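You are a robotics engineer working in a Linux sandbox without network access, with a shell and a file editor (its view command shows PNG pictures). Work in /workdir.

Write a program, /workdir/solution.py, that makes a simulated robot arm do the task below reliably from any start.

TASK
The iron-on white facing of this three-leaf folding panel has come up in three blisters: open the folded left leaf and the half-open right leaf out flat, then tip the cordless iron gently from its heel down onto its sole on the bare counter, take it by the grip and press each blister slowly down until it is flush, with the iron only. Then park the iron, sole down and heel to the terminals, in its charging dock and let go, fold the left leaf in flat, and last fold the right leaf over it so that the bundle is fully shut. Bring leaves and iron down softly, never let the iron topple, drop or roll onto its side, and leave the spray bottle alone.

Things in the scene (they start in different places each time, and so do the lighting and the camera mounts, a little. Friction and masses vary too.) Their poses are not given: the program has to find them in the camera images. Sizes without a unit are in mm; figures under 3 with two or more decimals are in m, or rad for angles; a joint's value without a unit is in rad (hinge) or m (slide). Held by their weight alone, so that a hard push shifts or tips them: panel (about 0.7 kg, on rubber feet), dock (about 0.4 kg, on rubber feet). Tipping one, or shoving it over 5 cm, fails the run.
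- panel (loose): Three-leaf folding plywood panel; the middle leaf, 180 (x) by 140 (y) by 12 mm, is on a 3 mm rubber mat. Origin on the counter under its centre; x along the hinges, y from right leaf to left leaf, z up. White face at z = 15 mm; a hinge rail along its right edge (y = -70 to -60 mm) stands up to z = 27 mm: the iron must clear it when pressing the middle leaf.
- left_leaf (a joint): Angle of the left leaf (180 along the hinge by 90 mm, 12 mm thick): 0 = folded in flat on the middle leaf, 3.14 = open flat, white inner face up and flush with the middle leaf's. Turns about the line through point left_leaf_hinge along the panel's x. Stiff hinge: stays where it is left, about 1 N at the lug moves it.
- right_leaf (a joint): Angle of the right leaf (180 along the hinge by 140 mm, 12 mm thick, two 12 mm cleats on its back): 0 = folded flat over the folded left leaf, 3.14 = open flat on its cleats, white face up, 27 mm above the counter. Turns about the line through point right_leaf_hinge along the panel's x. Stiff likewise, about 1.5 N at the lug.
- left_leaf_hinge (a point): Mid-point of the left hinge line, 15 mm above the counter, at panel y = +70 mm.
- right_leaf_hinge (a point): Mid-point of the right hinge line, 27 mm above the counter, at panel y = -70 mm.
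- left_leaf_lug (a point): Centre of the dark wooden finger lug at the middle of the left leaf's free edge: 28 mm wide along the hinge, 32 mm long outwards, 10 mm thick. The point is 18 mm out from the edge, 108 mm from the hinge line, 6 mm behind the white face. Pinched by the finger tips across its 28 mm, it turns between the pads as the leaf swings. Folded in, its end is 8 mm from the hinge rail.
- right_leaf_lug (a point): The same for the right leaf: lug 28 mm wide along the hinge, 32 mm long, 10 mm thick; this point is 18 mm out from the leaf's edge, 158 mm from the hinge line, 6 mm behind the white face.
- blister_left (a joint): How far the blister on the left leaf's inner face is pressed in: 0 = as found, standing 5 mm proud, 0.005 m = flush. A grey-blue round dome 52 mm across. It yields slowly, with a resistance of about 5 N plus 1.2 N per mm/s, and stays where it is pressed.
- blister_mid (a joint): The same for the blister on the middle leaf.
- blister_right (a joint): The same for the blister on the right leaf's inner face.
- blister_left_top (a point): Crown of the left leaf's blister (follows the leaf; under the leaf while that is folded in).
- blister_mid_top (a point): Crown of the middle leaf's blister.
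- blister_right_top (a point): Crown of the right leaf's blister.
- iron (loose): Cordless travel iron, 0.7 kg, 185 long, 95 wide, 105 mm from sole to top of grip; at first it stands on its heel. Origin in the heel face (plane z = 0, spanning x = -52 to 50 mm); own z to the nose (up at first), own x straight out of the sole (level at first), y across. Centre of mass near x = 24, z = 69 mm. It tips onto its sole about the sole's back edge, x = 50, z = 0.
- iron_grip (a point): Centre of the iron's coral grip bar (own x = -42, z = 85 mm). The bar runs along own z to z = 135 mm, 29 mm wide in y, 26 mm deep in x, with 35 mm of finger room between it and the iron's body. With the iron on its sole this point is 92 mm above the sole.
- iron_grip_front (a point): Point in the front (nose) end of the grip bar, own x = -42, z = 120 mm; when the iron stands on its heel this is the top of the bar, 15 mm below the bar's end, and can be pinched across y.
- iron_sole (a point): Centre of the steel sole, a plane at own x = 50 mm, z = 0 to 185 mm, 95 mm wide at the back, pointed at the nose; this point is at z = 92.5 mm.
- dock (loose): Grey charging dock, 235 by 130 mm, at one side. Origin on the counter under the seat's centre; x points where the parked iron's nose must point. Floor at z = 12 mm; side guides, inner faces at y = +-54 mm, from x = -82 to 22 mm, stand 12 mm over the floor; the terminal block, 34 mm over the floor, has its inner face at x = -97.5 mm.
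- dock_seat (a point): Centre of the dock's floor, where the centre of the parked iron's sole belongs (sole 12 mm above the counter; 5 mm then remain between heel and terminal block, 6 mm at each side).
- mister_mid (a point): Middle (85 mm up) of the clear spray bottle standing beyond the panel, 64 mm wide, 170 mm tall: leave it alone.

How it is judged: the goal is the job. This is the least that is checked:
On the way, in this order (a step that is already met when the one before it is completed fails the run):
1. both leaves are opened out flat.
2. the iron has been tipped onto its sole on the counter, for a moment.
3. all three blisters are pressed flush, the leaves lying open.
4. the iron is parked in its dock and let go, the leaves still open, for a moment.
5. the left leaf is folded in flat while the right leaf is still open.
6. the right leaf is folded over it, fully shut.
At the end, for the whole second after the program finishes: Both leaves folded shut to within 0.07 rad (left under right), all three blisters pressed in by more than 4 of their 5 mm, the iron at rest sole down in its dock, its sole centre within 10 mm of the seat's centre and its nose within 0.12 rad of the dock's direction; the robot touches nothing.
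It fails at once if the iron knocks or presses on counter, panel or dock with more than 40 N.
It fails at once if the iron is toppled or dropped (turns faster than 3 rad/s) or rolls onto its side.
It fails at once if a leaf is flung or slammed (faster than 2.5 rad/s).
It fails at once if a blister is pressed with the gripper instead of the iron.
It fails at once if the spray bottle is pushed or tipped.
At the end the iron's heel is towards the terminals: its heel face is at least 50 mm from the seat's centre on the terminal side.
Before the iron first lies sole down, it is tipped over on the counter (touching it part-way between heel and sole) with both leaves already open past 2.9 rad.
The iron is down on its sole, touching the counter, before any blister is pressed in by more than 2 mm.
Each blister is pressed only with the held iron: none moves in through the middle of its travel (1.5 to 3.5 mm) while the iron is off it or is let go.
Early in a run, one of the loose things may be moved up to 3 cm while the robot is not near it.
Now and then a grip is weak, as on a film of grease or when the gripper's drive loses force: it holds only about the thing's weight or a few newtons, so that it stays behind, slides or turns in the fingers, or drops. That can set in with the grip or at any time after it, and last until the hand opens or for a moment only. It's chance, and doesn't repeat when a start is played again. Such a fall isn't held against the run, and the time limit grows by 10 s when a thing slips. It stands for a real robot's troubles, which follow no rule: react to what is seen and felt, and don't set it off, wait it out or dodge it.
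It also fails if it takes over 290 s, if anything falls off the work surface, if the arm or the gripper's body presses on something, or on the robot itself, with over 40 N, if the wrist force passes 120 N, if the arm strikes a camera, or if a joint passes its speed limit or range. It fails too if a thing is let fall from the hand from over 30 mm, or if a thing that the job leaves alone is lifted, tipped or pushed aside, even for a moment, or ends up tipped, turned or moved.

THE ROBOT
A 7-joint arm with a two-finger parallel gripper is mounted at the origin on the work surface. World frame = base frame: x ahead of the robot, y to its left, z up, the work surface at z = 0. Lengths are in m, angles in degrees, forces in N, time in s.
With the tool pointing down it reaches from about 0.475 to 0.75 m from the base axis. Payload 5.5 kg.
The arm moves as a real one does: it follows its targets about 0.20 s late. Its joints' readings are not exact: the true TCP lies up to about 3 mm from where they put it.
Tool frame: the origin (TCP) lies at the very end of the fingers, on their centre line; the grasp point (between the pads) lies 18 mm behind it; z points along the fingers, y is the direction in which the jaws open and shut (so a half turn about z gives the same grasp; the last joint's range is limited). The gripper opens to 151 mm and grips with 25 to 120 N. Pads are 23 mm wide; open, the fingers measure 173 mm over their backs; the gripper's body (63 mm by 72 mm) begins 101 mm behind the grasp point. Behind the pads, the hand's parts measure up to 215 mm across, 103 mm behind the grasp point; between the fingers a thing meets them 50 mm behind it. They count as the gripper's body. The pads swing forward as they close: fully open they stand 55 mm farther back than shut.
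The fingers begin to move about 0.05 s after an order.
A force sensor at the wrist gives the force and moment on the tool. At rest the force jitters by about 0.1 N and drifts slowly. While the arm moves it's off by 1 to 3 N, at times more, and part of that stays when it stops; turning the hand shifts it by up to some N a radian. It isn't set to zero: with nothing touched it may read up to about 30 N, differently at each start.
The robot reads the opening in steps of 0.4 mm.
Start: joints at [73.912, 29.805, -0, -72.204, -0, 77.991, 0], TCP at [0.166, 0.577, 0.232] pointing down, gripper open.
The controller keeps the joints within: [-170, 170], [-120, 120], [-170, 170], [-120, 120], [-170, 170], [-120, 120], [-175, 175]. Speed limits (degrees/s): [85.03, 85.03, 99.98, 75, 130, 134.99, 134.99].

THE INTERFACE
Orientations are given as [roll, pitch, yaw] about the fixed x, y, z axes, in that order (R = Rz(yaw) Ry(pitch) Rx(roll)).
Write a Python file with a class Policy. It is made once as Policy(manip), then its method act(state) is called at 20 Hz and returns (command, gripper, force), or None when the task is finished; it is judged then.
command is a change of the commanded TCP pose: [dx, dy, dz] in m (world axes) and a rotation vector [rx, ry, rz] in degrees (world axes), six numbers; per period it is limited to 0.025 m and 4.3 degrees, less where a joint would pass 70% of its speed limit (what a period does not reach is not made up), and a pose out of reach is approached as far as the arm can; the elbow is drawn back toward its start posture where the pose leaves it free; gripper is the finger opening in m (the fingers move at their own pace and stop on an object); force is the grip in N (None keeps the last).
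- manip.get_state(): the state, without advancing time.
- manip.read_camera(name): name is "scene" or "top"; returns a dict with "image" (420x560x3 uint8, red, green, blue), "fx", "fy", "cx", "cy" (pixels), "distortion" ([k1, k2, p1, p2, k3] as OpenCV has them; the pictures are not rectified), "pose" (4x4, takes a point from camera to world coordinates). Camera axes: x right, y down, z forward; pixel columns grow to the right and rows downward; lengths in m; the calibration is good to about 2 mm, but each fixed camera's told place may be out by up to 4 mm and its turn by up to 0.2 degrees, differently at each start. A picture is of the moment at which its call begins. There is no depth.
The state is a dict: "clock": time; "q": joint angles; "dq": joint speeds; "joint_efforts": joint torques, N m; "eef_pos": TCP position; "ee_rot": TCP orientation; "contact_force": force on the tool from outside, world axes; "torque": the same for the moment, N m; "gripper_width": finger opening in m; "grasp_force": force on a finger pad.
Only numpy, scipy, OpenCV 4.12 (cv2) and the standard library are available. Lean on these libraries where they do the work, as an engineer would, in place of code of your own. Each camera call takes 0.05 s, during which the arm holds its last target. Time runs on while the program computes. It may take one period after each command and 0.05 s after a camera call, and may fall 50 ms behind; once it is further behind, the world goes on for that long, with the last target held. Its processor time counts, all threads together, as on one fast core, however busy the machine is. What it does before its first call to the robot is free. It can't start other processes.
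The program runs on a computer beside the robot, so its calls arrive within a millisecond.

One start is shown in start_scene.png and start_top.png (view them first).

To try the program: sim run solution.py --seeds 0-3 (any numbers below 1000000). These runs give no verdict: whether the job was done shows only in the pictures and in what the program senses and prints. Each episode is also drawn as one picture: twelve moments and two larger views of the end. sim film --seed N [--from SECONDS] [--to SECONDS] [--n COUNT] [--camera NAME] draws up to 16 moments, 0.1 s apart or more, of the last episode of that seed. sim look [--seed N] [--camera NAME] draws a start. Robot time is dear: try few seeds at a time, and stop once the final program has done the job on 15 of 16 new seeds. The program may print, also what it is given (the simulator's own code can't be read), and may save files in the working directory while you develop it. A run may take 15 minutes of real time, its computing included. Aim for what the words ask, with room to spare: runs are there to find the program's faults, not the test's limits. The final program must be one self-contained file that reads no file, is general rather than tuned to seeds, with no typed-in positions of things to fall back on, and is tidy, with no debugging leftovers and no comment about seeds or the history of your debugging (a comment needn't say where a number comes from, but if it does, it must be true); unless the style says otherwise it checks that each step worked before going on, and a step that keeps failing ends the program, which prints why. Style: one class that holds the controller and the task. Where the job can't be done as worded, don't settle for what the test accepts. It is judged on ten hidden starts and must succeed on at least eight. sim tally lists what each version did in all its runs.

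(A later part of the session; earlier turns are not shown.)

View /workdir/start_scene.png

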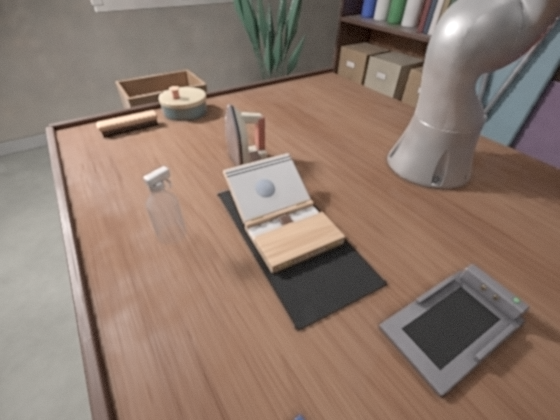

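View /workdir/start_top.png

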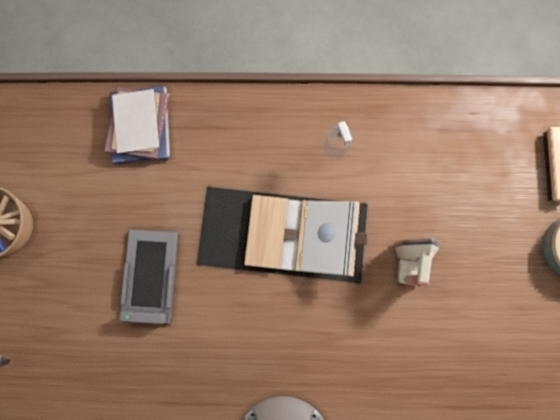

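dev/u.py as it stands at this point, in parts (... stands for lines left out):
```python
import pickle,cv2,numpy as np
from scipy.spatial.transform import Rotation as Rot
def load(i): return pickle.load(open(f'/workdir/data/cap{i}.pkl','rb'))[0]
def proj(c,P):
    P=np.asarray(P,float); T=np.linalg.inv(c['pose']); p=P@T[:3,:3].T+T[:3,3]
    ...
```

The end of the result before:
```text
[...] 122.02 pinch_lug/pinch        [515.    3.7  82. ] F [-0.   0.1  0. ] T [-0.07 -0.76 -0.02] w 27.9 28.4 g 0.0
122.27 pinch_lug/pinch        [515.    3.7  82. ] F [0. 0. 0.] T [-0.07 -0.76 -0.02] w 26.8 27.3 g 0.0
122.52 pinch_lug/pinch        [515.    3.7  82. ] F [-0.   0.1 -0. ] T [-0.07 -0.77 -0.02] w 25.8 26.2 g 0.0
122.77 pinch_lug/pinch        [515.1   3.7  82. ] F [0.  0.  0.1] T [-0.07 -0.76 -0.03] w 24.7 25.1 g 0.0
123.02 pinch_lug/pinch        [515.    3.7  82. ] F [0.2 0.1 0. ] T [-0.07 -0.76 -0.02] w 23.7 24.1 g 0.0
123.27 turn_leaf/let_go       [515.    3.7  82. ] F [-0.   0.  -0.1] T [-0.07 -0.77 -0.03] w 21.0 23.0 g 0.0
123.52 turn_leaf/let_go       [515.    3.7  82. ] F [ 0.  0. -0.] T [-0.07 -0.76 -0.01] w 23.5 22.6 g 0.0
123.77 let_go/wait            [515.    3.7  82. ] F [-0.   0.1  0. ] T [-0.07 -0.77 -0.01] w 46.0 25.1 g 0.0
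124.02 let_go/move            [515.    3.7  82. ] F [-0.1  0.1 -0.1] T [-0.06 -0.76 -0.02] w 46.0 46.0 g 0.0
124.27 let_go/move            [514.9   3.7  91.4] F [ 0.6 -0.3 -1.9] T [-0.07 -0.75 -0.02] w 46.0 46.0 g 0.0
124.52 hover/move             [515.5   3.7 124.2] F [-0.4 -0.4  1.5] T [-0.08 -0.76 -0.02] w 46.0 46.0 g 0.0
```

```bash
cd /workdir; cat > dev/ov.py <<'E'
import sys; sys.path[:0]=['/workdir','/workdir/dev']
import cv2,numpy as np,copy,pickle
import solution as S
from lg import read
np.set_printoptions(precision=3,suppress=True,linewidth=200)
class M:
    def __init__(s,sh): s.sh=sh
    def read_camera(s,n): return s.sh[1][n]
    def get_state(s): return s.sh[2]
def at(sh,cls=None):
    p=(cls or S.Policy)(M(sh)); p.state=sh[2]; p.look(); p.pose=copy.deepcopy(sh[3]); p.camera_error=copy.deepcopy(sh[4]); p.offset=sh[5].copy(); return p
def shots(seed): return read(f'/workdir/data/s{seed}.pkl')[1]
def near(SH,t): return min(SH,key=lambda s:abs(s[0]-t))
def overlay(p,thing,cam,size,s=None,draw=True):
    f=p.frames(thing,p.pose[thing]); px=p.project(cam,np.vstack([p.apply(f[k],p.marks[k][:,:3]) for k in f]))
    c=(px.min(0)+px.max(0))/2; s=s or .85*(np.array(size)/(px.max(0)-px.min(0))).min(); o=c-np.array(size)/2/s
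    im=cv2.warpAffine(p.cameras[cam]['image'][:,:,::-1].copy(),np.array([[s,0,-o[0]*s],[0,s,-o[1]*s]]),size,flags=cv2.INTER_CUBIC)
    for e in p.edges(thing):
        if e['camera']!=cam or not draw: continue
        p.match(e,2); px=p.project(cam,p.edge_points(e,p.pose[thing]))
        for a,q,w in zip(px,e['seen'],e['weight']):
            a=tuple(((a-o)*s).round().astype(int)); b=tuple(((q-o)*s).round().astype(int))
            if w>.1: cv2.line(im,a,b,(0,0,255),1)
            cv2.circle(im,a,1,(0,255,0) if w>.1 else (255,0,0),-1)
    return im
def grid(ims,n,f='/workdir/pics/z1.png'):
    ims=ims+[ims[0]*0]*(-len(ims)%n); cv2.imwrite(f,np.vstack([np.hstack(ims[i:i+n]) for i in range(0,len(ims),n)]))
E
cat > dev/t3.py <<'E'
from ov import *
SH=shots(3); print([round(s[0],1) for s in SH]); ims=[]
for t,tp in ((55.8,61.6),(61.6,64.1),(70.6,77),(85.3,90.3),(93.3,93.3)):
    p=at(near(SH,t))
    if t in(55.8,): p.track('iron')
    if t in (61.6,70.6,85.3):
        st=p.state; R=S.Rotation.from_euler('xyz',st['ee_rot'],degrees=True); yaw=np.radians(st['ee_rot'][2])
        h=st['eef_pos']-p.offset-np.array([.08*np.cos(yaw),.08*np.sin(yaw),.074]); p.pose['iron']=np.r_[h[:2],yaw,np.pi/2,h[2],0]
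    ims+=[overlay(p,'iron',c,(480,500)) for c in S.CAMERAS]
ims+=[overlay(p,'iron',c,(480,500),draw=False) for c in S.CAMERAS]
grid(ims,4)
E
cd dev; python3 t3.py
```

View /workdir/pics/z1.png

```text
[0.0, 4.2, 5.6, 22.3, 23.7, 27.1, 30.1, 31.3, 35.4, 39.4, 40.4, 54.7, 55.8, 61.6, 64.1, 70.6, 77.0, 85.3, 90.3, 93.3, 94.8, 110.0, 111.3, 115.7, 117.1, 124.5, 125.8, 133.2, 134.6, 142.0]
```

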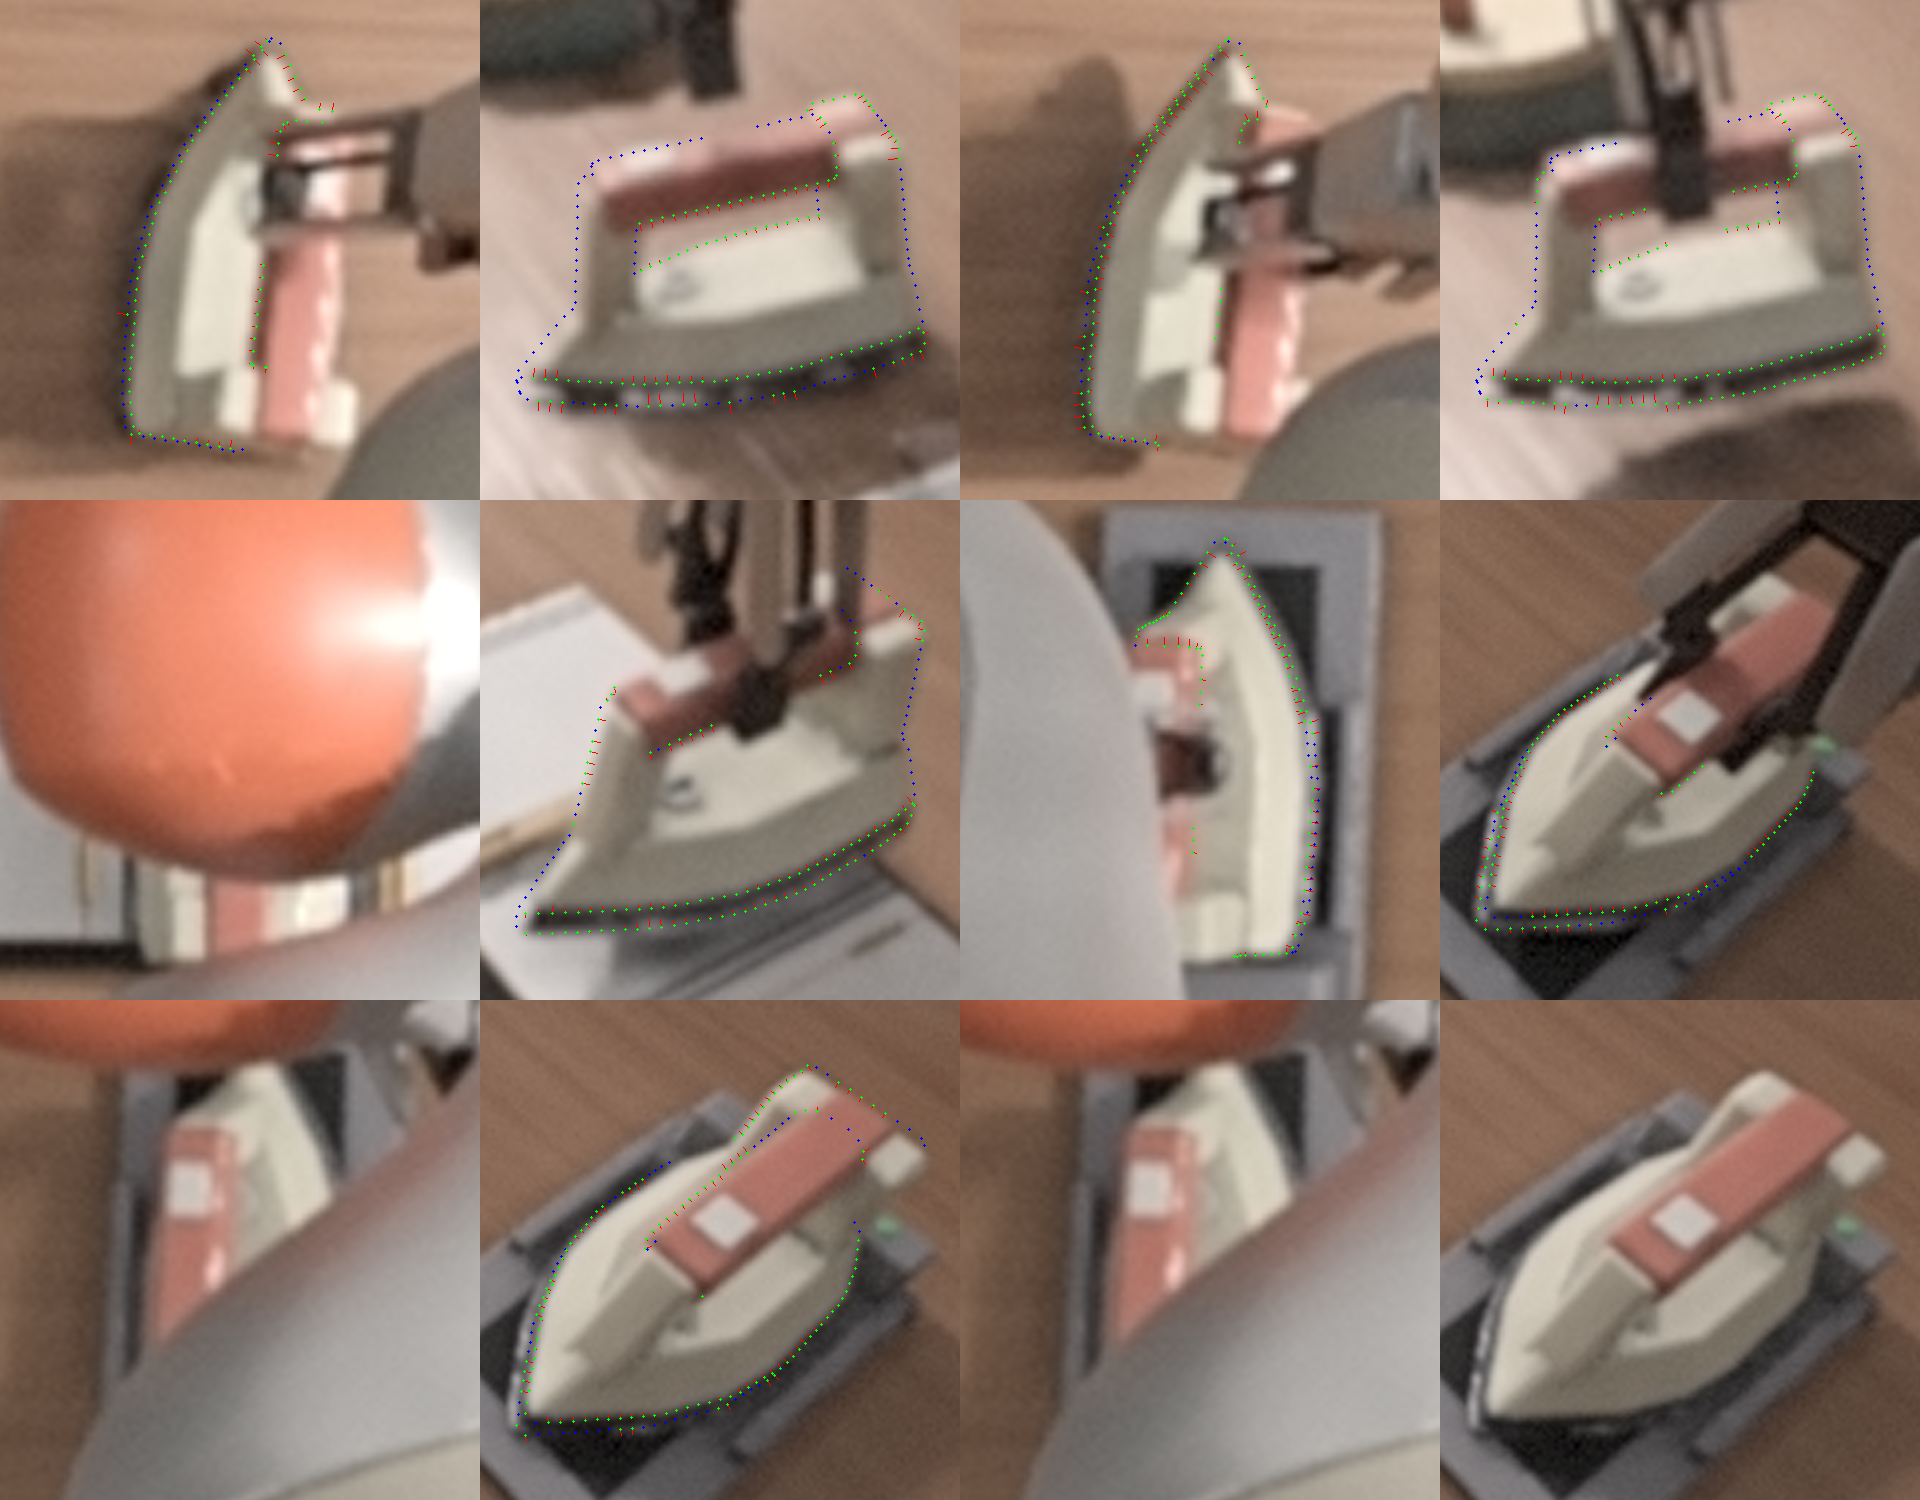

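```bash
cd /workdir; python3 - <<'E'
s=open('solution.py').read()
def between(a,b,new):
    global s
    i=s.index(a); j=s.index(b,i); s=s[:i]+new+s[j:]
def rep(a,b):
    global s
    assert s.count(a)==1,(a,s.count(a)); s=s.replace(a,b)

between("    # ------------------------------------------------------------------ leaves","    def note(",'''    # ------------------------------------------------------------------ leaves

    def turn_leaf(self, side, goal):
        """Swing a leaf nearly home by its lug, push it flat, and check it with the arm out of the way."""
        def remaining():
            return abs(goal - self.pose["panel"][LEAF[side]])

        for _ in range(TRIES):
            pinching = remaining() > PUSH_ANGLE
            self.width = LUG_WIDTH + 0.018 if pinching else 0
            yield from self.hover("panel", lambda: (self.lug(side) + 0.05 * UP, self.lug_rotation()))
            if pinching:
                if (yield from self.pinch_lug(side)):
                    yield from self.swing_leaf(side, goal + (-0.2 if goal else 0.2))
                yield from self.let_go(LUG_WIDTH + 0.018, 0.04)
            if remaining() <= PUSH_ANGLE:
                yield from self.push_leaf(side, goal)
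            yield from self.stand_aside()
            self.track_leaf(side)
            if remaining() < 0.045:
                self.pose["panel"][LEAF[side]] = goal
                return
        raise RuntimeError(f"the {side} leaf does not {'open' if goal else 'shut'}")

    def stand_aside(self):
        """Look at the panel from beside its right end, where the arm hides it from neither camera."""
        spot = self.apply(self.frames("panel", self.pose["panel"])["panel"], (-0.03, -0.27, CLEAR_Z))
        yield from self.travel(spot, self.rotation)
        self.look()

    def lug(self, side, angle=None):
        pose = self.pose["panel"].copy()
        if angle is not None:
            pose[LEAF[side]] = angle
        return self.apply(self.frames("panel", pose)[side], LUG[side]) + self.offset

    def lug_rotation(self):
        return self.pointing_down(self.pose["panel"][YAW] + np.pi / 2)

    def pinch_lug(self, side):
        angle = self.pose["panel"][LEAF[side]]
        if side == "left" and min(angle, np.pi - angle) < 0.04:
            # Lying flat, this lug is only 1 mm above the surface under it: find that by touch.
            floor = (0.015 if angle < 1 else 0.003) - self.tip_setback(self.width)
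            yield from self.move(np.r_[self.lug(side)[:2], floor + self.offset[2] + 0.017], speed=0.12)
            yield from self.tare()
            height = yield from self.touch(floor + self.offset[2] + 0.005, 0.012, 3.5)
            if height is None:
                height = yield from self.touch(floor - 0.006, 0.005, 2.5)
            if height is None or height > floor + 0.006:
                return False
            self.offset[2] = height - floor
        depth = 0.0045 if side == "left" else 0.007
        yield from self.move(self.lug(side) - (depth + self.tip_setback(LUG_WIDTH)) * UP, speed=0.08)
        return (yield from self.pinch(LUG_WIDTH, LUG_PINCH))

    def swing_leaf(self, side, end):
        """Carry the pinched lug round the hinge, giving way to forces off that arc."""
        start, first = self.pose["panel"][LEAF[side]], self.lug(side)
        origin = self.position.copy()
        # Under load the lug pivots about a point some 5 mm outside the pads' middle.
        stretch = 1 + 0.005 / abs(LUG[side][1])
        for share in self.ramp(1 + abs(end - start) / 0.55):
            angle = start + share * (end - start)
            lug = self.lug(side, angle)
            along = np.sign(end - start) * (self.lug(side, angle + 0.01) - lug)
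            along /= np.linalg.norm(along)
            force = self.force()
            if self.state["gripper_width"] < LUG_WIDTH - 0.003 or force @ along < -9:
                self.note("lug lost", angle, force)
                return
            origin += self.give_way(force - along * (force @ along), 2.5)
            self.pose["panel"][LEAF[side]] = angle
            yield origin + stretch * (lug - first), self.rotation
        yield from self.wait(0.2)

    def push_leaf(self, side, goal):
        """Push the lug of a nearly flat leaf down with the shut finger tips."""
        start = self.pose["panel"][LEAF[side]]
        slope = abs(goal - start)
        self.width = 0
        yield from self.move(self.lug(side) + (0.020 + 0.015 * slope) * UP, speed=0.06)
        yield from self.tare()
        for share in self.ramp(0.6 + slope / 0.25):
            if self.force()[2] > 7:
                break
            above = 0.010 + (0.010 + 0.015 * slope) * (1 - share)
            yield self.lug(side, start + share * (goal - start)) + above * UP, self.rotation
        height = yield from self.touch(self.lug(side, goal)[2] - 0.002, 0.005, 6)
        self.note("pushed", side, height and (height - self.lug(side, goal)[2] - 0.005) * 1000)
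        self.pose["panel"][LEAF[side]] = goal

    # ------------------------------------------------------------------ tipping the iron

    def iron_frame(self, tilt=None):
        pose = self.pose["iron"].copy()
        if tilt is not None:
            pose[TILT] = tilt
        return self.frames("iron", pose)["iron"]

    def tipping_grasp(self, tilt=None, above=0.0):
        """TCP pose with the pads on the bar's front end. The lean keeps the wrist from the scene camera."""
        rotation = self.pointing_down(self.pose["iron"][YAW], lean=0.17)
        pads = self.apply(self.iron_frame(tilt), GRIP_FRONT) + self.offset
        return pads + rotation.apply(PAD_DEPTH * UP) + above * UP, rotation

    def tip_iron(self):
        for _ in range(TRIES):
            self.width = BAR_WIDTH + 0.025
            yield from self.hover("iron", lambda: self.tipping_grasp(above=0.07))
            yield from self.move(*self.tipping_grasp(), speed=0.08)
            if (yield from self.pinch(BAR_WIDTH, TIP_PINCH)):
                yield from self.make_room()
                yield from self.roll_over_edge()
            yield from self.let_go(BAR_WIDTH + 0.025, 0.12)
            self.look()
            self.find_iron([(0, 0, 0), (ON_SOLE, 0, 0)])
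            if self.pose["iron"][TILT] > 1:
                return
        raise RuntimeError("the iron does not tip onto its sole")

    def make_room(self):
        """Set the standing iron further from the panel if its sole would not land on the bare counter."""
        panel = self.frames("panel", self.pose["panel"])["panel"]
        sole = self.apply(np.linalg.inv(panel) @ self.iron_frame(ON_SOLE), self.sole_outline(50) * MM)
        outward = np.sign(sole[0, 1])
        lacking = PANEL_END["left" if outward > 0 else "right"] + 0.008 - (outward * sole[:, 1]).min()
        self.note("room", lacking)
        if lacking <= 0:
            return
        shift = outward * (lacking + 0.005) * panel[:3, 1]
        yield from self.clamp()
        for step in (0.005 * UP, shift, -0.003 * UP):
            yield from self.move(self.position + step, speed=0.02)
        yield from self.touch(self.position[2] - 0.005, 0.003, 0)
        yield from self.loosen()
        self.pose["iron"][:2] += shift[:2]

    def roll_over_edge(self):
        """Lead the pinched bar round the sole's back edge, leaving the iron's weight on that edge."""
        shift = self.position - self.tipping_grasp()[0]
        for share in self.ramp(6.5):
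            lift = self.force()[2]
            shift[2] += 0.05 * MM * (max(lift - 2, 0) + min(lift + 5, 0))
            if self.state["gripper_width"] < BAR_WIDTH - 0.005 or abs(shift[2]) > 0.02:
                self.note("bar lost", share, shift)
                return
            yield self.tipping_grasp(share * (ON_SOLE - 0.04))[0] + shift, self.rotation
        yield from self.touch(self.position[2] - 0.025, 0.005, 3)

    # ------------------------------------------------------------------ pressing and docking

    def iron_panel(self):
        """Press the blisters and dock the iron, until the cameras show that both are done."""
        self.track("panel")
        self.track("dock")
        # Nearest first, so that the iron is not carried over a blister that is still up.
        links = ["left", "panel", "right"][::1 if self.pose["iron"][Y] > self.pose["panel"][Y] else -1]
        blisters = {link: self.find_blister(link) for link in links}
        self.note("blisters", blisters)
        todo = list(links)
        for _ in range(2 * TRIES):
            held = yield from self.pick_iron()
            while held and todo:
                held = yield from self.press_blister(todo[0], blisters[todo[0]][0], todo)
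            if held:
                held = yield from self.dock_iron()
            yield from self.leave_iron(settled=held)
            if not todo and self.iron_is_docked():
                self.track("panel")
                todo = [link for link in links if self.still_up(link, *blisters[link])]
                if not todo:
                    return
        raise RuntimeError("the blisters stay up" if todo else "the iron does not come to rest in its dock")

    def carrying_grasp(self, above=0.0):
        """TCP pose square to the iron, with the bar well inside the pads."""
        frame = self.iron_frame()
        rotation = Rotation.from_matrix(frame[:3, :3] @ [[0, 0, 1], [0, -1, 0], [1, 0, 0]])
        pads = self.apply(frame, GRIP) + self.offset
        return pads + rotation.apply((PAD_DEPTH + 0.003) * UP) + above * UP, rotation

    def pick_iron(self):
        """Take the iron by its grip and lift it; True if its weight hangs on the hand."""
        self.width = BAR_WIDTH + 0.025
        yield from self.hover("iron", lambda: self.carrying_grasp(above=0.06))
        yield from self.move(*self.carrying_grasp(), speed=0.08)
        if not (yield from self.pinch(BAR_WIDTH, TIP_PINCH)):
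            return False
        yield from self.clamp()
        self.heel_to_tcp = self.rotation.inv().apply(self.position - self.pose["iron"][[X, Y, HEIGHT]] - self.offset)
        yield from self.move(self.position + max(CARRY_Z - self.pose["iron"][HEIGHT], 0.02) * UP, speed=0.04)
        yield from self.wait(0.5)
        self.weight = -(np.mean(self.forces, axis=0) - self.zero)[2]
        self.zero = np.mean(self.forces, axis=0)
        self.note("weight", self.weight)
        return self.weight > 3.5

    def carry(self, heel, yaw, speed):
        """Bring the middle of the sole's back edge to a point; False if the iron drops or runs into something."""
        rotation = self.pointing_down(yaw)
        goal = heel + self.offset + rotation.apply(self.heel_to_tcp)
        for target in chain(self.move(goal, rotation, speed, straight=True), self.wait(0.5)):
            force = np.mean(self.forces, axis=0) - self.zero
            if self.state["gripper_width"] < BAR_WIDTH / 2 or force[2] > 5 or np.linalg.norm(self.force()) > 10:
                self.note("carry stopped", force, self.state["gripper_width"])
                yield np.array(self.state["eef_pos"]), self.rotation
                return False
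            yield target
        self.zero = np.mean(self.forces, axis=0)
        return True

    def lower_iron(self, gap, give, force):
        """Lower the iron by a gap, whose last part may yield; True if it comes to rest at the gap's end."""
        floor = self.position[2] - gap
        yield from self.touch(floor + give + 0.003, 0.008, 4)
        rests = yield from self.bear_down(floor - 0.005, force)
        self.note("lowered", rests, (self.state["eef_pos"][2] - floor) * 1000, self.force())
        return rests and abs(self.state["eef_pos"][2] - floor - 0.001) < 0.003

    def press_blister(self, link, centre, todo):
        """Press a blister flush and strike it off the list; False if the iron slips in the hand."""
        frames = self.frames("panel", self.pose["panel"])
        x, y, z = self.apply(np.linalg.inv(frames["panel"]) @ frames[link], centre)
        if link == "panel":
            y = max(y, 0)   # clear of the hinge rail
        # The nose stays over the panel, away from the bottle that stands beyond it.
        heel = self.apply(frames["panel"], (np.clip(-0.090, x - 0.115, x - 0.080), y, z))
        yaw, over = self.pose["panel"][YAW], np.r_[heel[:2], CARRY_Z]
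        if not (yield from self.carry(over, yaw, 0.1)):
            return False
        self.see_held_iron()
        flush = yield from self.lower_iron(CARRY_Z - z, 0.005, PRESS_FORCE)
        todo.remove(link)
        if not flush:
            return False
        yield from self.move(self.position + 0.01 * UP, speed=0.03)
        yield from self.wait(0.2)
        return (yield from self.carry(over, yaw, 0.05))

    def dock_iron(self):
        """Bring the iron in over the dock's open end and stand it on the floor; False if it slips or snags."""
        dock = self.frames("dock", self.pose["dock"])["dock"]
        yaw = self.pose["dock"][YAW]
        if not (yield from self.carry(self.apply(dock, (-0.070, 0, CARRY_Z)), yaw, 0.1)):
            return False
        self.see_held_iron()
        if not (yield from self.carry(self.apply(dock, (-0.0905, 0, SEAT_Z + 0.019)), yaw, 0.04)):
            return False
        return (yield from self.lower_iron(0.019, 0, 10))

    def see_held_iron(self):
        self.look()
        self.pose["iron"] = self.iron_by_hand()
        before = self.pose["iron"].copy()
        quality = self.refine({"iron": PLANAR})
        self.note("held", quality, (self.pose["iron"] - before) * 1000)

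    def iron_by_hand(self):
        """The pose that the iron has if it has not moved in the hand."""
        heel = self.position - self.rotation.apply(self.heel_to_tcp) - self.offset
        return np.r_[heel[:2], self.rotation.as_euler("xyz")[2], ON_SOLE, heel[2], 0]

    def leave_iron(self, settled):
        """Let go of the iron, after easing it down if it has slipped, and see where it lies."""
        if self.heel_to_tcp is not None:
            if not settled and self.state["gripper_width"] > BAR_WIDTH / 2:
                # In a light pinch it turns flat. It stays held while a blister under it may still be sinking.
                yield from self.loosen()
                yield from self.bear_down(self.position[2] - self.iron_by_hand()[HEIGHT] - 0.003, 12)
                yield from self.wait(1.5)
            self.pose["iron"], self.heel_to_tcp = self.iron_by_hand(), None
        yield from self.let_go(BAR_WIDTH + 0.025, 0.13)
        self.look()
        if settled:
            self.find_iron([(ON_SOLE, SEAT_Z, 0)])
        else:
            self.find_fallen_iron()

    def iron_is_docked(self):
        dock = self.frames("dock", self.pose["dock"])["dock"]
        centre = self.apply(np.linalg.inv(dock) @ self.iron_frame(), (0.050, 0, 0.0925))
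        turned = self.pose["iron"][YAW] - self.pose["dock"][YAW]
        self.note("docked", centre * 1000, turned)
        return np.linalg.norm(centre - SEAT_Z * UP) < 0.0075 and abs(turned) < 0.08

''')
rep('''        self.width, self.squeeze = 0.05, None
''','''        self.width, self.squeeze = 0.05, None
        self.heel_to_tcp = None     # in tool axes, while the iron is carried
''')
rep("from collections import deque\n","from collections import deque\nfrom itertools import chain\n")
rep("        yield from self.move(np.r_[self.position[:2], CLEAR_Z])\n\n    # ---","\n    # ---")
rep("PRESS_FORCE = 18.0\n","PRESS_FORCE = 15.0\nPUSH_ANGLE = 0.55   # a leaf this near to flat is pushed home\n")
rep("LUG_WIDTH, BAR","PANEL_END = dict(left=0.201, right=0.242)                      # of the open panel, from its origin\nLUG_WIDTH, BAR")
rep("CARRY_Z = 0.045","CARRY_Z = 0.042")
between("    def hover(","    def touch(",'''    def travel(self, goal, rotation):
        """Go to a pose by a path that is clear of the things on the counter."""
        far = np.linalg.norm((goal - self.position)[:2]) > 0.08
        height = max(goal[2], self.position[2], CLEAR_Z * far)
        for point, turned in ((np.r_[self.position[:2], height], self.rotation),
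                              (np.r_[goal[:2], height], rotation), (goal, rotation)):
            if np.linalg.norm(point - self.position) > 0.1 * MM or not turned.approx_equal(self.rotation, 1e-3):
                yield from self.move(point, turned)
        yield from self.wait(0.25)

    def hover(self, thing, target):
        """Go to a pose above a thing and look again from there, until the thing is seen to stay put."""
        for _ in range(TRIES):
            yield from self.travel(*target())
            self.look()
            self.track(thing)
            if np.linalg.norm(target()[0] - self.position) < 0.004:
                return
        raise RuntimeError(f"the {thing} is seen in a different place at every look")

''')
between("    def pinch(","    # ------------------------------------------------------------------ models",'''    def pinch(self, width, squeeze):
        """Close lightly on a thing, following it sideways so as not to shove it; True if it is held."""
        yield from self.tare()
        start, jaws = self.position, self.rotation.apply((0, 1, 0))
        self.width, self.squeeze = width + 0.011, squeeze
        steady = 0
        for _ in range(round(5 / PERIOD)):
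            side = self.force() @ jaws
            self.width += np.interp(abs(side), (0.5, 2.5), (0, 0.03 * squeeze * MM))
            if self.state["grasp_force"] < 0.2:
                self.width = min(self.width, max(self.width - 0.3 * MM, width + 0.002))
            held = self.state["grasp_force"] > 0.7 * squeeze
            steady = steady + 1 if held and abs(side) < 0.8 else 0
            if steady > 3 or self.state["gripper_width"] < width - 0.005:
                break
            yield self.position + self.give_way(side * jaws, 0.3), self.rotation
        if not held or abs(self.state["gripper_width"] - width) > 0.004:
            self.note("pinch failed", self.state["gripper_width"], self.state["grasp_force"])
            return False
        self.offset += self.position - start
        self.note("pinched", self.offset * 1000, self.state["gripper_width"])
        return True

    def clamp(self):
        self.squeeze, self.width = None, 0
        yield from self.wait(0.4)

    def loosen(self):
        self.squeeze, self.width = TIP_PINCH, BAR_WIDTH - 0.002
        yield from self.wait(0.5)

    def let_go(self, width, rise):
        self.squeeze, self.width = None, width
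        yield from self.wait(0.4)
        yield from self.move(self.position + rise * UP, speed=0.15)
        yield from self.wait(0.15)

''')
between("    @staticmethod\n    def build_models","        # Each solid lies",'''    @staticmethod
    def sole_outline(x, width=1.0, length=1.0):
        """The sole's outline in the iron's frame, in mm, scaled and set in a plane of constant x."""
        half = [(40.5, 0), (45, 20), (47.5, 70), (43, 100), (30, 135), (12.5, 166), (1, 185)]
        return np.array([(x, y * width, z * length) for y, z in half + [(-y, z) for y, z in half[::-1]]])

    def build_models(self):
        """Convex solids (link, colour, face planes) and, per link, points and tangents on their edges."""
        def box(x0, x1, y0, y1, z0, z1):
            return [[(x0, y0, z), (x1, y0, z), (x1, y1, z), (x0, y1, z)] for z in (z0, z1)]

        sole, waist = self.sole_outline(50), self.sole_outline(38, 0.97, 0.975)
        post = [[(x, -11, z - 21), (x, 11, z - 21), (x, 11, z), (x, -11, z)] for x, z in ((16.5, 150.5), (-46.5, 137))]
''')
between('            ("iron", "skirt"','        ]\n        solids','''            ("iron", "skirt", [sole, waist]),
            ("iron", "cream", [waist, self.sole_outline(11.5, 0.73, 0.84)]),
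            ("iron", "cream", box(-50.5, 11.5, -25.5, 25.5, 0, 26.5)),
            ("iron", "cream", post),
            ("iron", "coral", box(-54.5, -29.5, -13.5, 13.5, 2, 133)),
            ("iron", "white", box(-56.5, -54, -8, 8, 104, 121)),
''')
rep('''                enter, leave = np.where(slope < 0, t, 0).max(0), np.where(slope > 0, t, np.inf).min(0)
                hit = (enter < leave) & (enter < nearest)
                nearest[hit], colours[hit] = enter[hit], colour
''','''                entries = np.where(slope < 0, t, 0)
                enter, leave = entries.max(0), np.where(slope > 0, t, np.inf).min(0)
                hit = (enter < leave) & (enter < nearest)
                upward = np.maximum(planes[entries[:, hit].argmax(0), 2], 0)
                nearest[hit], colours[hit] = enter[hit], np.outer(0.68 + 0.32 * upward, colour)
''')
rep('"""Colour of the first solid','"""Shaded colour of the first solid')
rep("keep = ((one != other).any(1) &","keep = ((abs(one - other) > 25).any(1) &")
rep("- 0.02, self.pose[thing]","- 0.03, self.pose[thing]")
i=s.index("    def track_tipped_iron")
s=s[:i]+'''    def find_iron(self, attitudes):
        """Find the iron near its last place, in whichever of some attitudes (tilt, z, roll) fits best."""
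        start, found = self.pose["iron"], []
        for attitude in attitudes:
            self.pose["iron"] = np.r_[start[PLANAR], attitude]
            found.append((self.track("iron"), self.pose["iron"]))
        if self.adopt_best("iron", found) < 0.15:
            raise RuntimeError("the iron is not to be seen where it was left")

    def find_fallen_iron(self):
        """Find the iron flat on the counter, the dock or a leaf, or lying across a step."""
        self.find_iron([(ON_SOLE, z, 0) for z in (0, SEAT_Z, 0.015, 0.027)]
                       + [(ON_SOLE, 0.02, roll) for roll in (-0.2, 0.2)])
        flat = self.refine({"iron": PLANAR}), self.pose["iron"].copy()
        self.refine({"iron": PLANAR + [TILT, HEIGHT, ROLL]})
        askew = self.refine({"iron": PLANAR + [TILT, HEIGHT, ROLL]}) - 0.04, self.pose["iron"]
        self.adopt_best("iron", [flat, askew])
        self.note("fallen", flat, askew)

    def blueness(self, link):
        """Points 1 mm apart on a leaf's white face, in its frame, and how blue the top camera sees each."""
        low, high = FACE_Y[link]
        grid = np.stack(np.meshgrid(np.arange(-0.084, 0.085, MM), np.arange(low + 0.005, high - 0.004, MM),
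                                    [FACE_Z[link]]), -1)[:, :, 0]
        pixels = self.project("top", self.apply(self.frames("panel", self.pose["panel"])[link], grid))
        red, _, blue = np.moveaxis(self.colours_at("top", pixels), -1, 0)
        blueness = (blue - red) / (blue + red)
        return grid, blueness - np.median(blueness)

    def find_blister(self, link):
        """A blister's centre, in its leaf's frame, and how much bluer it is than the facing."""
        grid, blueness = self.blueness(link)
        disc = np.float32(cv2.getStructuringElement(cv2.MORPH_ELLIPSE, (51, 51)))
        mean = cv2.filter2D(blueness, -1, disc / disc.sum(), borderType=cv2.BORDER_CONSTANT)
        _, contrast, _, (column, row) = cv2.minMaxLoc(mean)
        if contrast < 0.012:
            raise RuntimeError(f"no blister is to be seen on the {link} face")
        return grid[row, column], contrast

    def still_up(self, link, centre, contrast):
        """Whether a blister's crown still shows above the facing."""
        grid, blueness = self.blueness(link)
        distance = np.linalg.norm(grid - centre, axis=-1)
        crown = blueness[distance < 0.009].mean() - np.median(blueness[abs(distance - 0.030) < 0.003])
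        self.note("crown", link, crown, contrast)
        return crown > 0.4 * contrast
'''
open('solution.py','w').write(s)
E
cat > dev/t4.py <<'E'
from ov import *
import time
def cap(i):
    d,st,_=pickle.load(open(f'/workdir/data/cap{i}.pkl','rb')); return (0,d,st,{},{n:np.zeros(6) for n in S.CAMERAS},np.zeros(3))
class P(S.Policy):
    def note(s,*a): print(*[round(float(x),3) if isinstance(x,(float,np.floating)) else x for x in a])
if __name__=='__main__':
  for i in range(12):
    p=at(cap(i),P); t=time.process_time(); p.survey(); print('    ',round(time.process_time()-t,2),p.find_blister('right'))
E
cd dev; export OMP_NUM_THREADS=1 OPENBLAS_NUM_THREADS=1; python3 t4.py; python3 t3.py
```

View /workdir/pics/z1.png

```text
survey 0.487 {'panel': array([ 0.554,  0.013, -0.099,  0.   ,  2.725]), 'dock': array([ 0.453,  0.351, -0.15 ]), 'iron': array([ 0.49 , -0.311,  0.116,  0.   ,  0.   ,  0.   ])}
     1.25 (array([0.011, 0.063, 0.   ]), 0.046692635864019394)
survey 0.565 {'panel': array([0.545, 0.038, 0.087, 0.   , 2.686]), 'dock': array([0.432, 0.334, 0.012]), 'iron': array([ 0.49 , -0.352, -0.029,  0.   ,  0.   ,  0.   ])}
     1.16 (array([0.01 , 0.062, 0.   ]), 0.04467347636818886)
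survey 0.524 {'panel': array([ 0.529,  0.015, -0.083,  0.   ,  2.762]), 'dock': array([ 0.445,  0.345, -0.105]), 'iron': array([ 0.48 , -0.336, -0.167,  0.   ,  0.   ,  0.   ])}
     1.14 (array([0.011, 0.063, 0.   ]), 0.04788637161254883)
survey 0.525 {'panel': array([0.517, 0.012, 0.017, 0.   , 2.864]), 'dock': array([0.424, 0.332, 0.007]), 'iron': array([ 0.499, -0.357, -0.128,  0.   ,  0.   ,  0.   ])}
     1.19 (array([0.01 , 0.064, 0.   ]), 0.04537471383810043)
survey 0.524 {'panel': array([ 0.574,  0.022, -0.086,  0.   ,  2.692]), 'dock': array([ 0.443,  0.33 , -0.004]), 'iron': array([ 0.501, -0.338, -0.119,  0.   ,  0.   ,  0.   ])}
     1.13 (array([0.011, 0.063, 0.   ]), 0.04564790800213814)
survey 0.438 {'panel': array([ 0.567,  0.033, -0.045,  0.   ,  2.858]), 'dock': array([ 0.422, -0.313, -0.082]), 'iron': array([ 0.471,  0.322, -0.161,  0.   ,  0.   ,  0.   ])}
     1.12 (array([0.01 , 0.063, 0.   ]), 0.04741779342293739)
survey 0.375 {'panel': array([ 0.549,  0.016, -0.021,  0.   ,  2.921]), 'dock': array([ 0.45 , -0.35 ,  0.105]), 'iron': array([ 0.508,  0.339, -0.034,  0.   ,  0.   ,  0.   ])}
     1.17 (array([0.011, 0.064, 0.   ]), 0.041363928467035294)
survey 0.503 {'panel': array([ 0.553,  0.035, -0.055,  0.   ,  2.847]), 'dock': array([ 0.431,  0.349, -0.065]), 'iron': array([ 0.5  , -0.328,  0.142,  0.   ,  0.   ,  0.   ])}
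     1.1 (array([0.011, 0.063, 0.   ]), 0.04593091830611229)
survey 0.355 {'panel': array([0.535, 0.037, 0.055, 0.   , 2.831]), 'dock': array([ 0.425, -0.335, -0.076]), 'iron': array([ 0.506,  0.329, -0.026,  0.   ,  0.   ,  0.   ])}
     1.12 (array([0.011, 0.063, 0.   ]), 0.04789038747549057)
survey 0.466 {'panel': array([0.571, 0.014, 0.052, 0.   , 2.712]), 'dock': array([ 0.421, -0.335, -0.133]), 'iron': array([0.496, 0.362, 0.209, 0.   , 0.   , 0.   ])}
     1.13 (array([0.011, 0.063, 0.   ]), 0.04572209343314171)
survey 0.529 {'panel': array([ 0.577,  0.012, -0.073,  0.   ,  2.667]), 'dock': array([ 0.442,  0.322, -0.05 ]), 'iron': array([ 0.486, -0.307,  0.159,  0.   ,  0.   ,  0.   ])}
     1.13 (array([0.011, 0.064, 0.   ]), 0.04512391611933708)
survey 0.417 {'panel': array([ 0.516,  0.02 , -0.093,  0.   ,  2.905]), 'dock': array([ 0.456, -0.33 ,  0.005]), 'iron': array([ 0.471,  0.345, -0.121,  0.   ,  0.   ,  0.   ])}
     1.14 (array([0.01 , 0.064, 0.   ]), 0.04404129087924957)
[0.0, 4.2, 5.6, 22.3, 23.7, 27.1, 30.1, 31.3, 35.4, 39.4, 40.4, 54.7, 55.8, 61.6, 64.1, 70.6, 77.0, 85.3, 90.3, 93.3, 94.8, 110.0, 111.3, 115.7, 117.1, 124.5, 125.8, 133.2, 134.6, 142.0]
```

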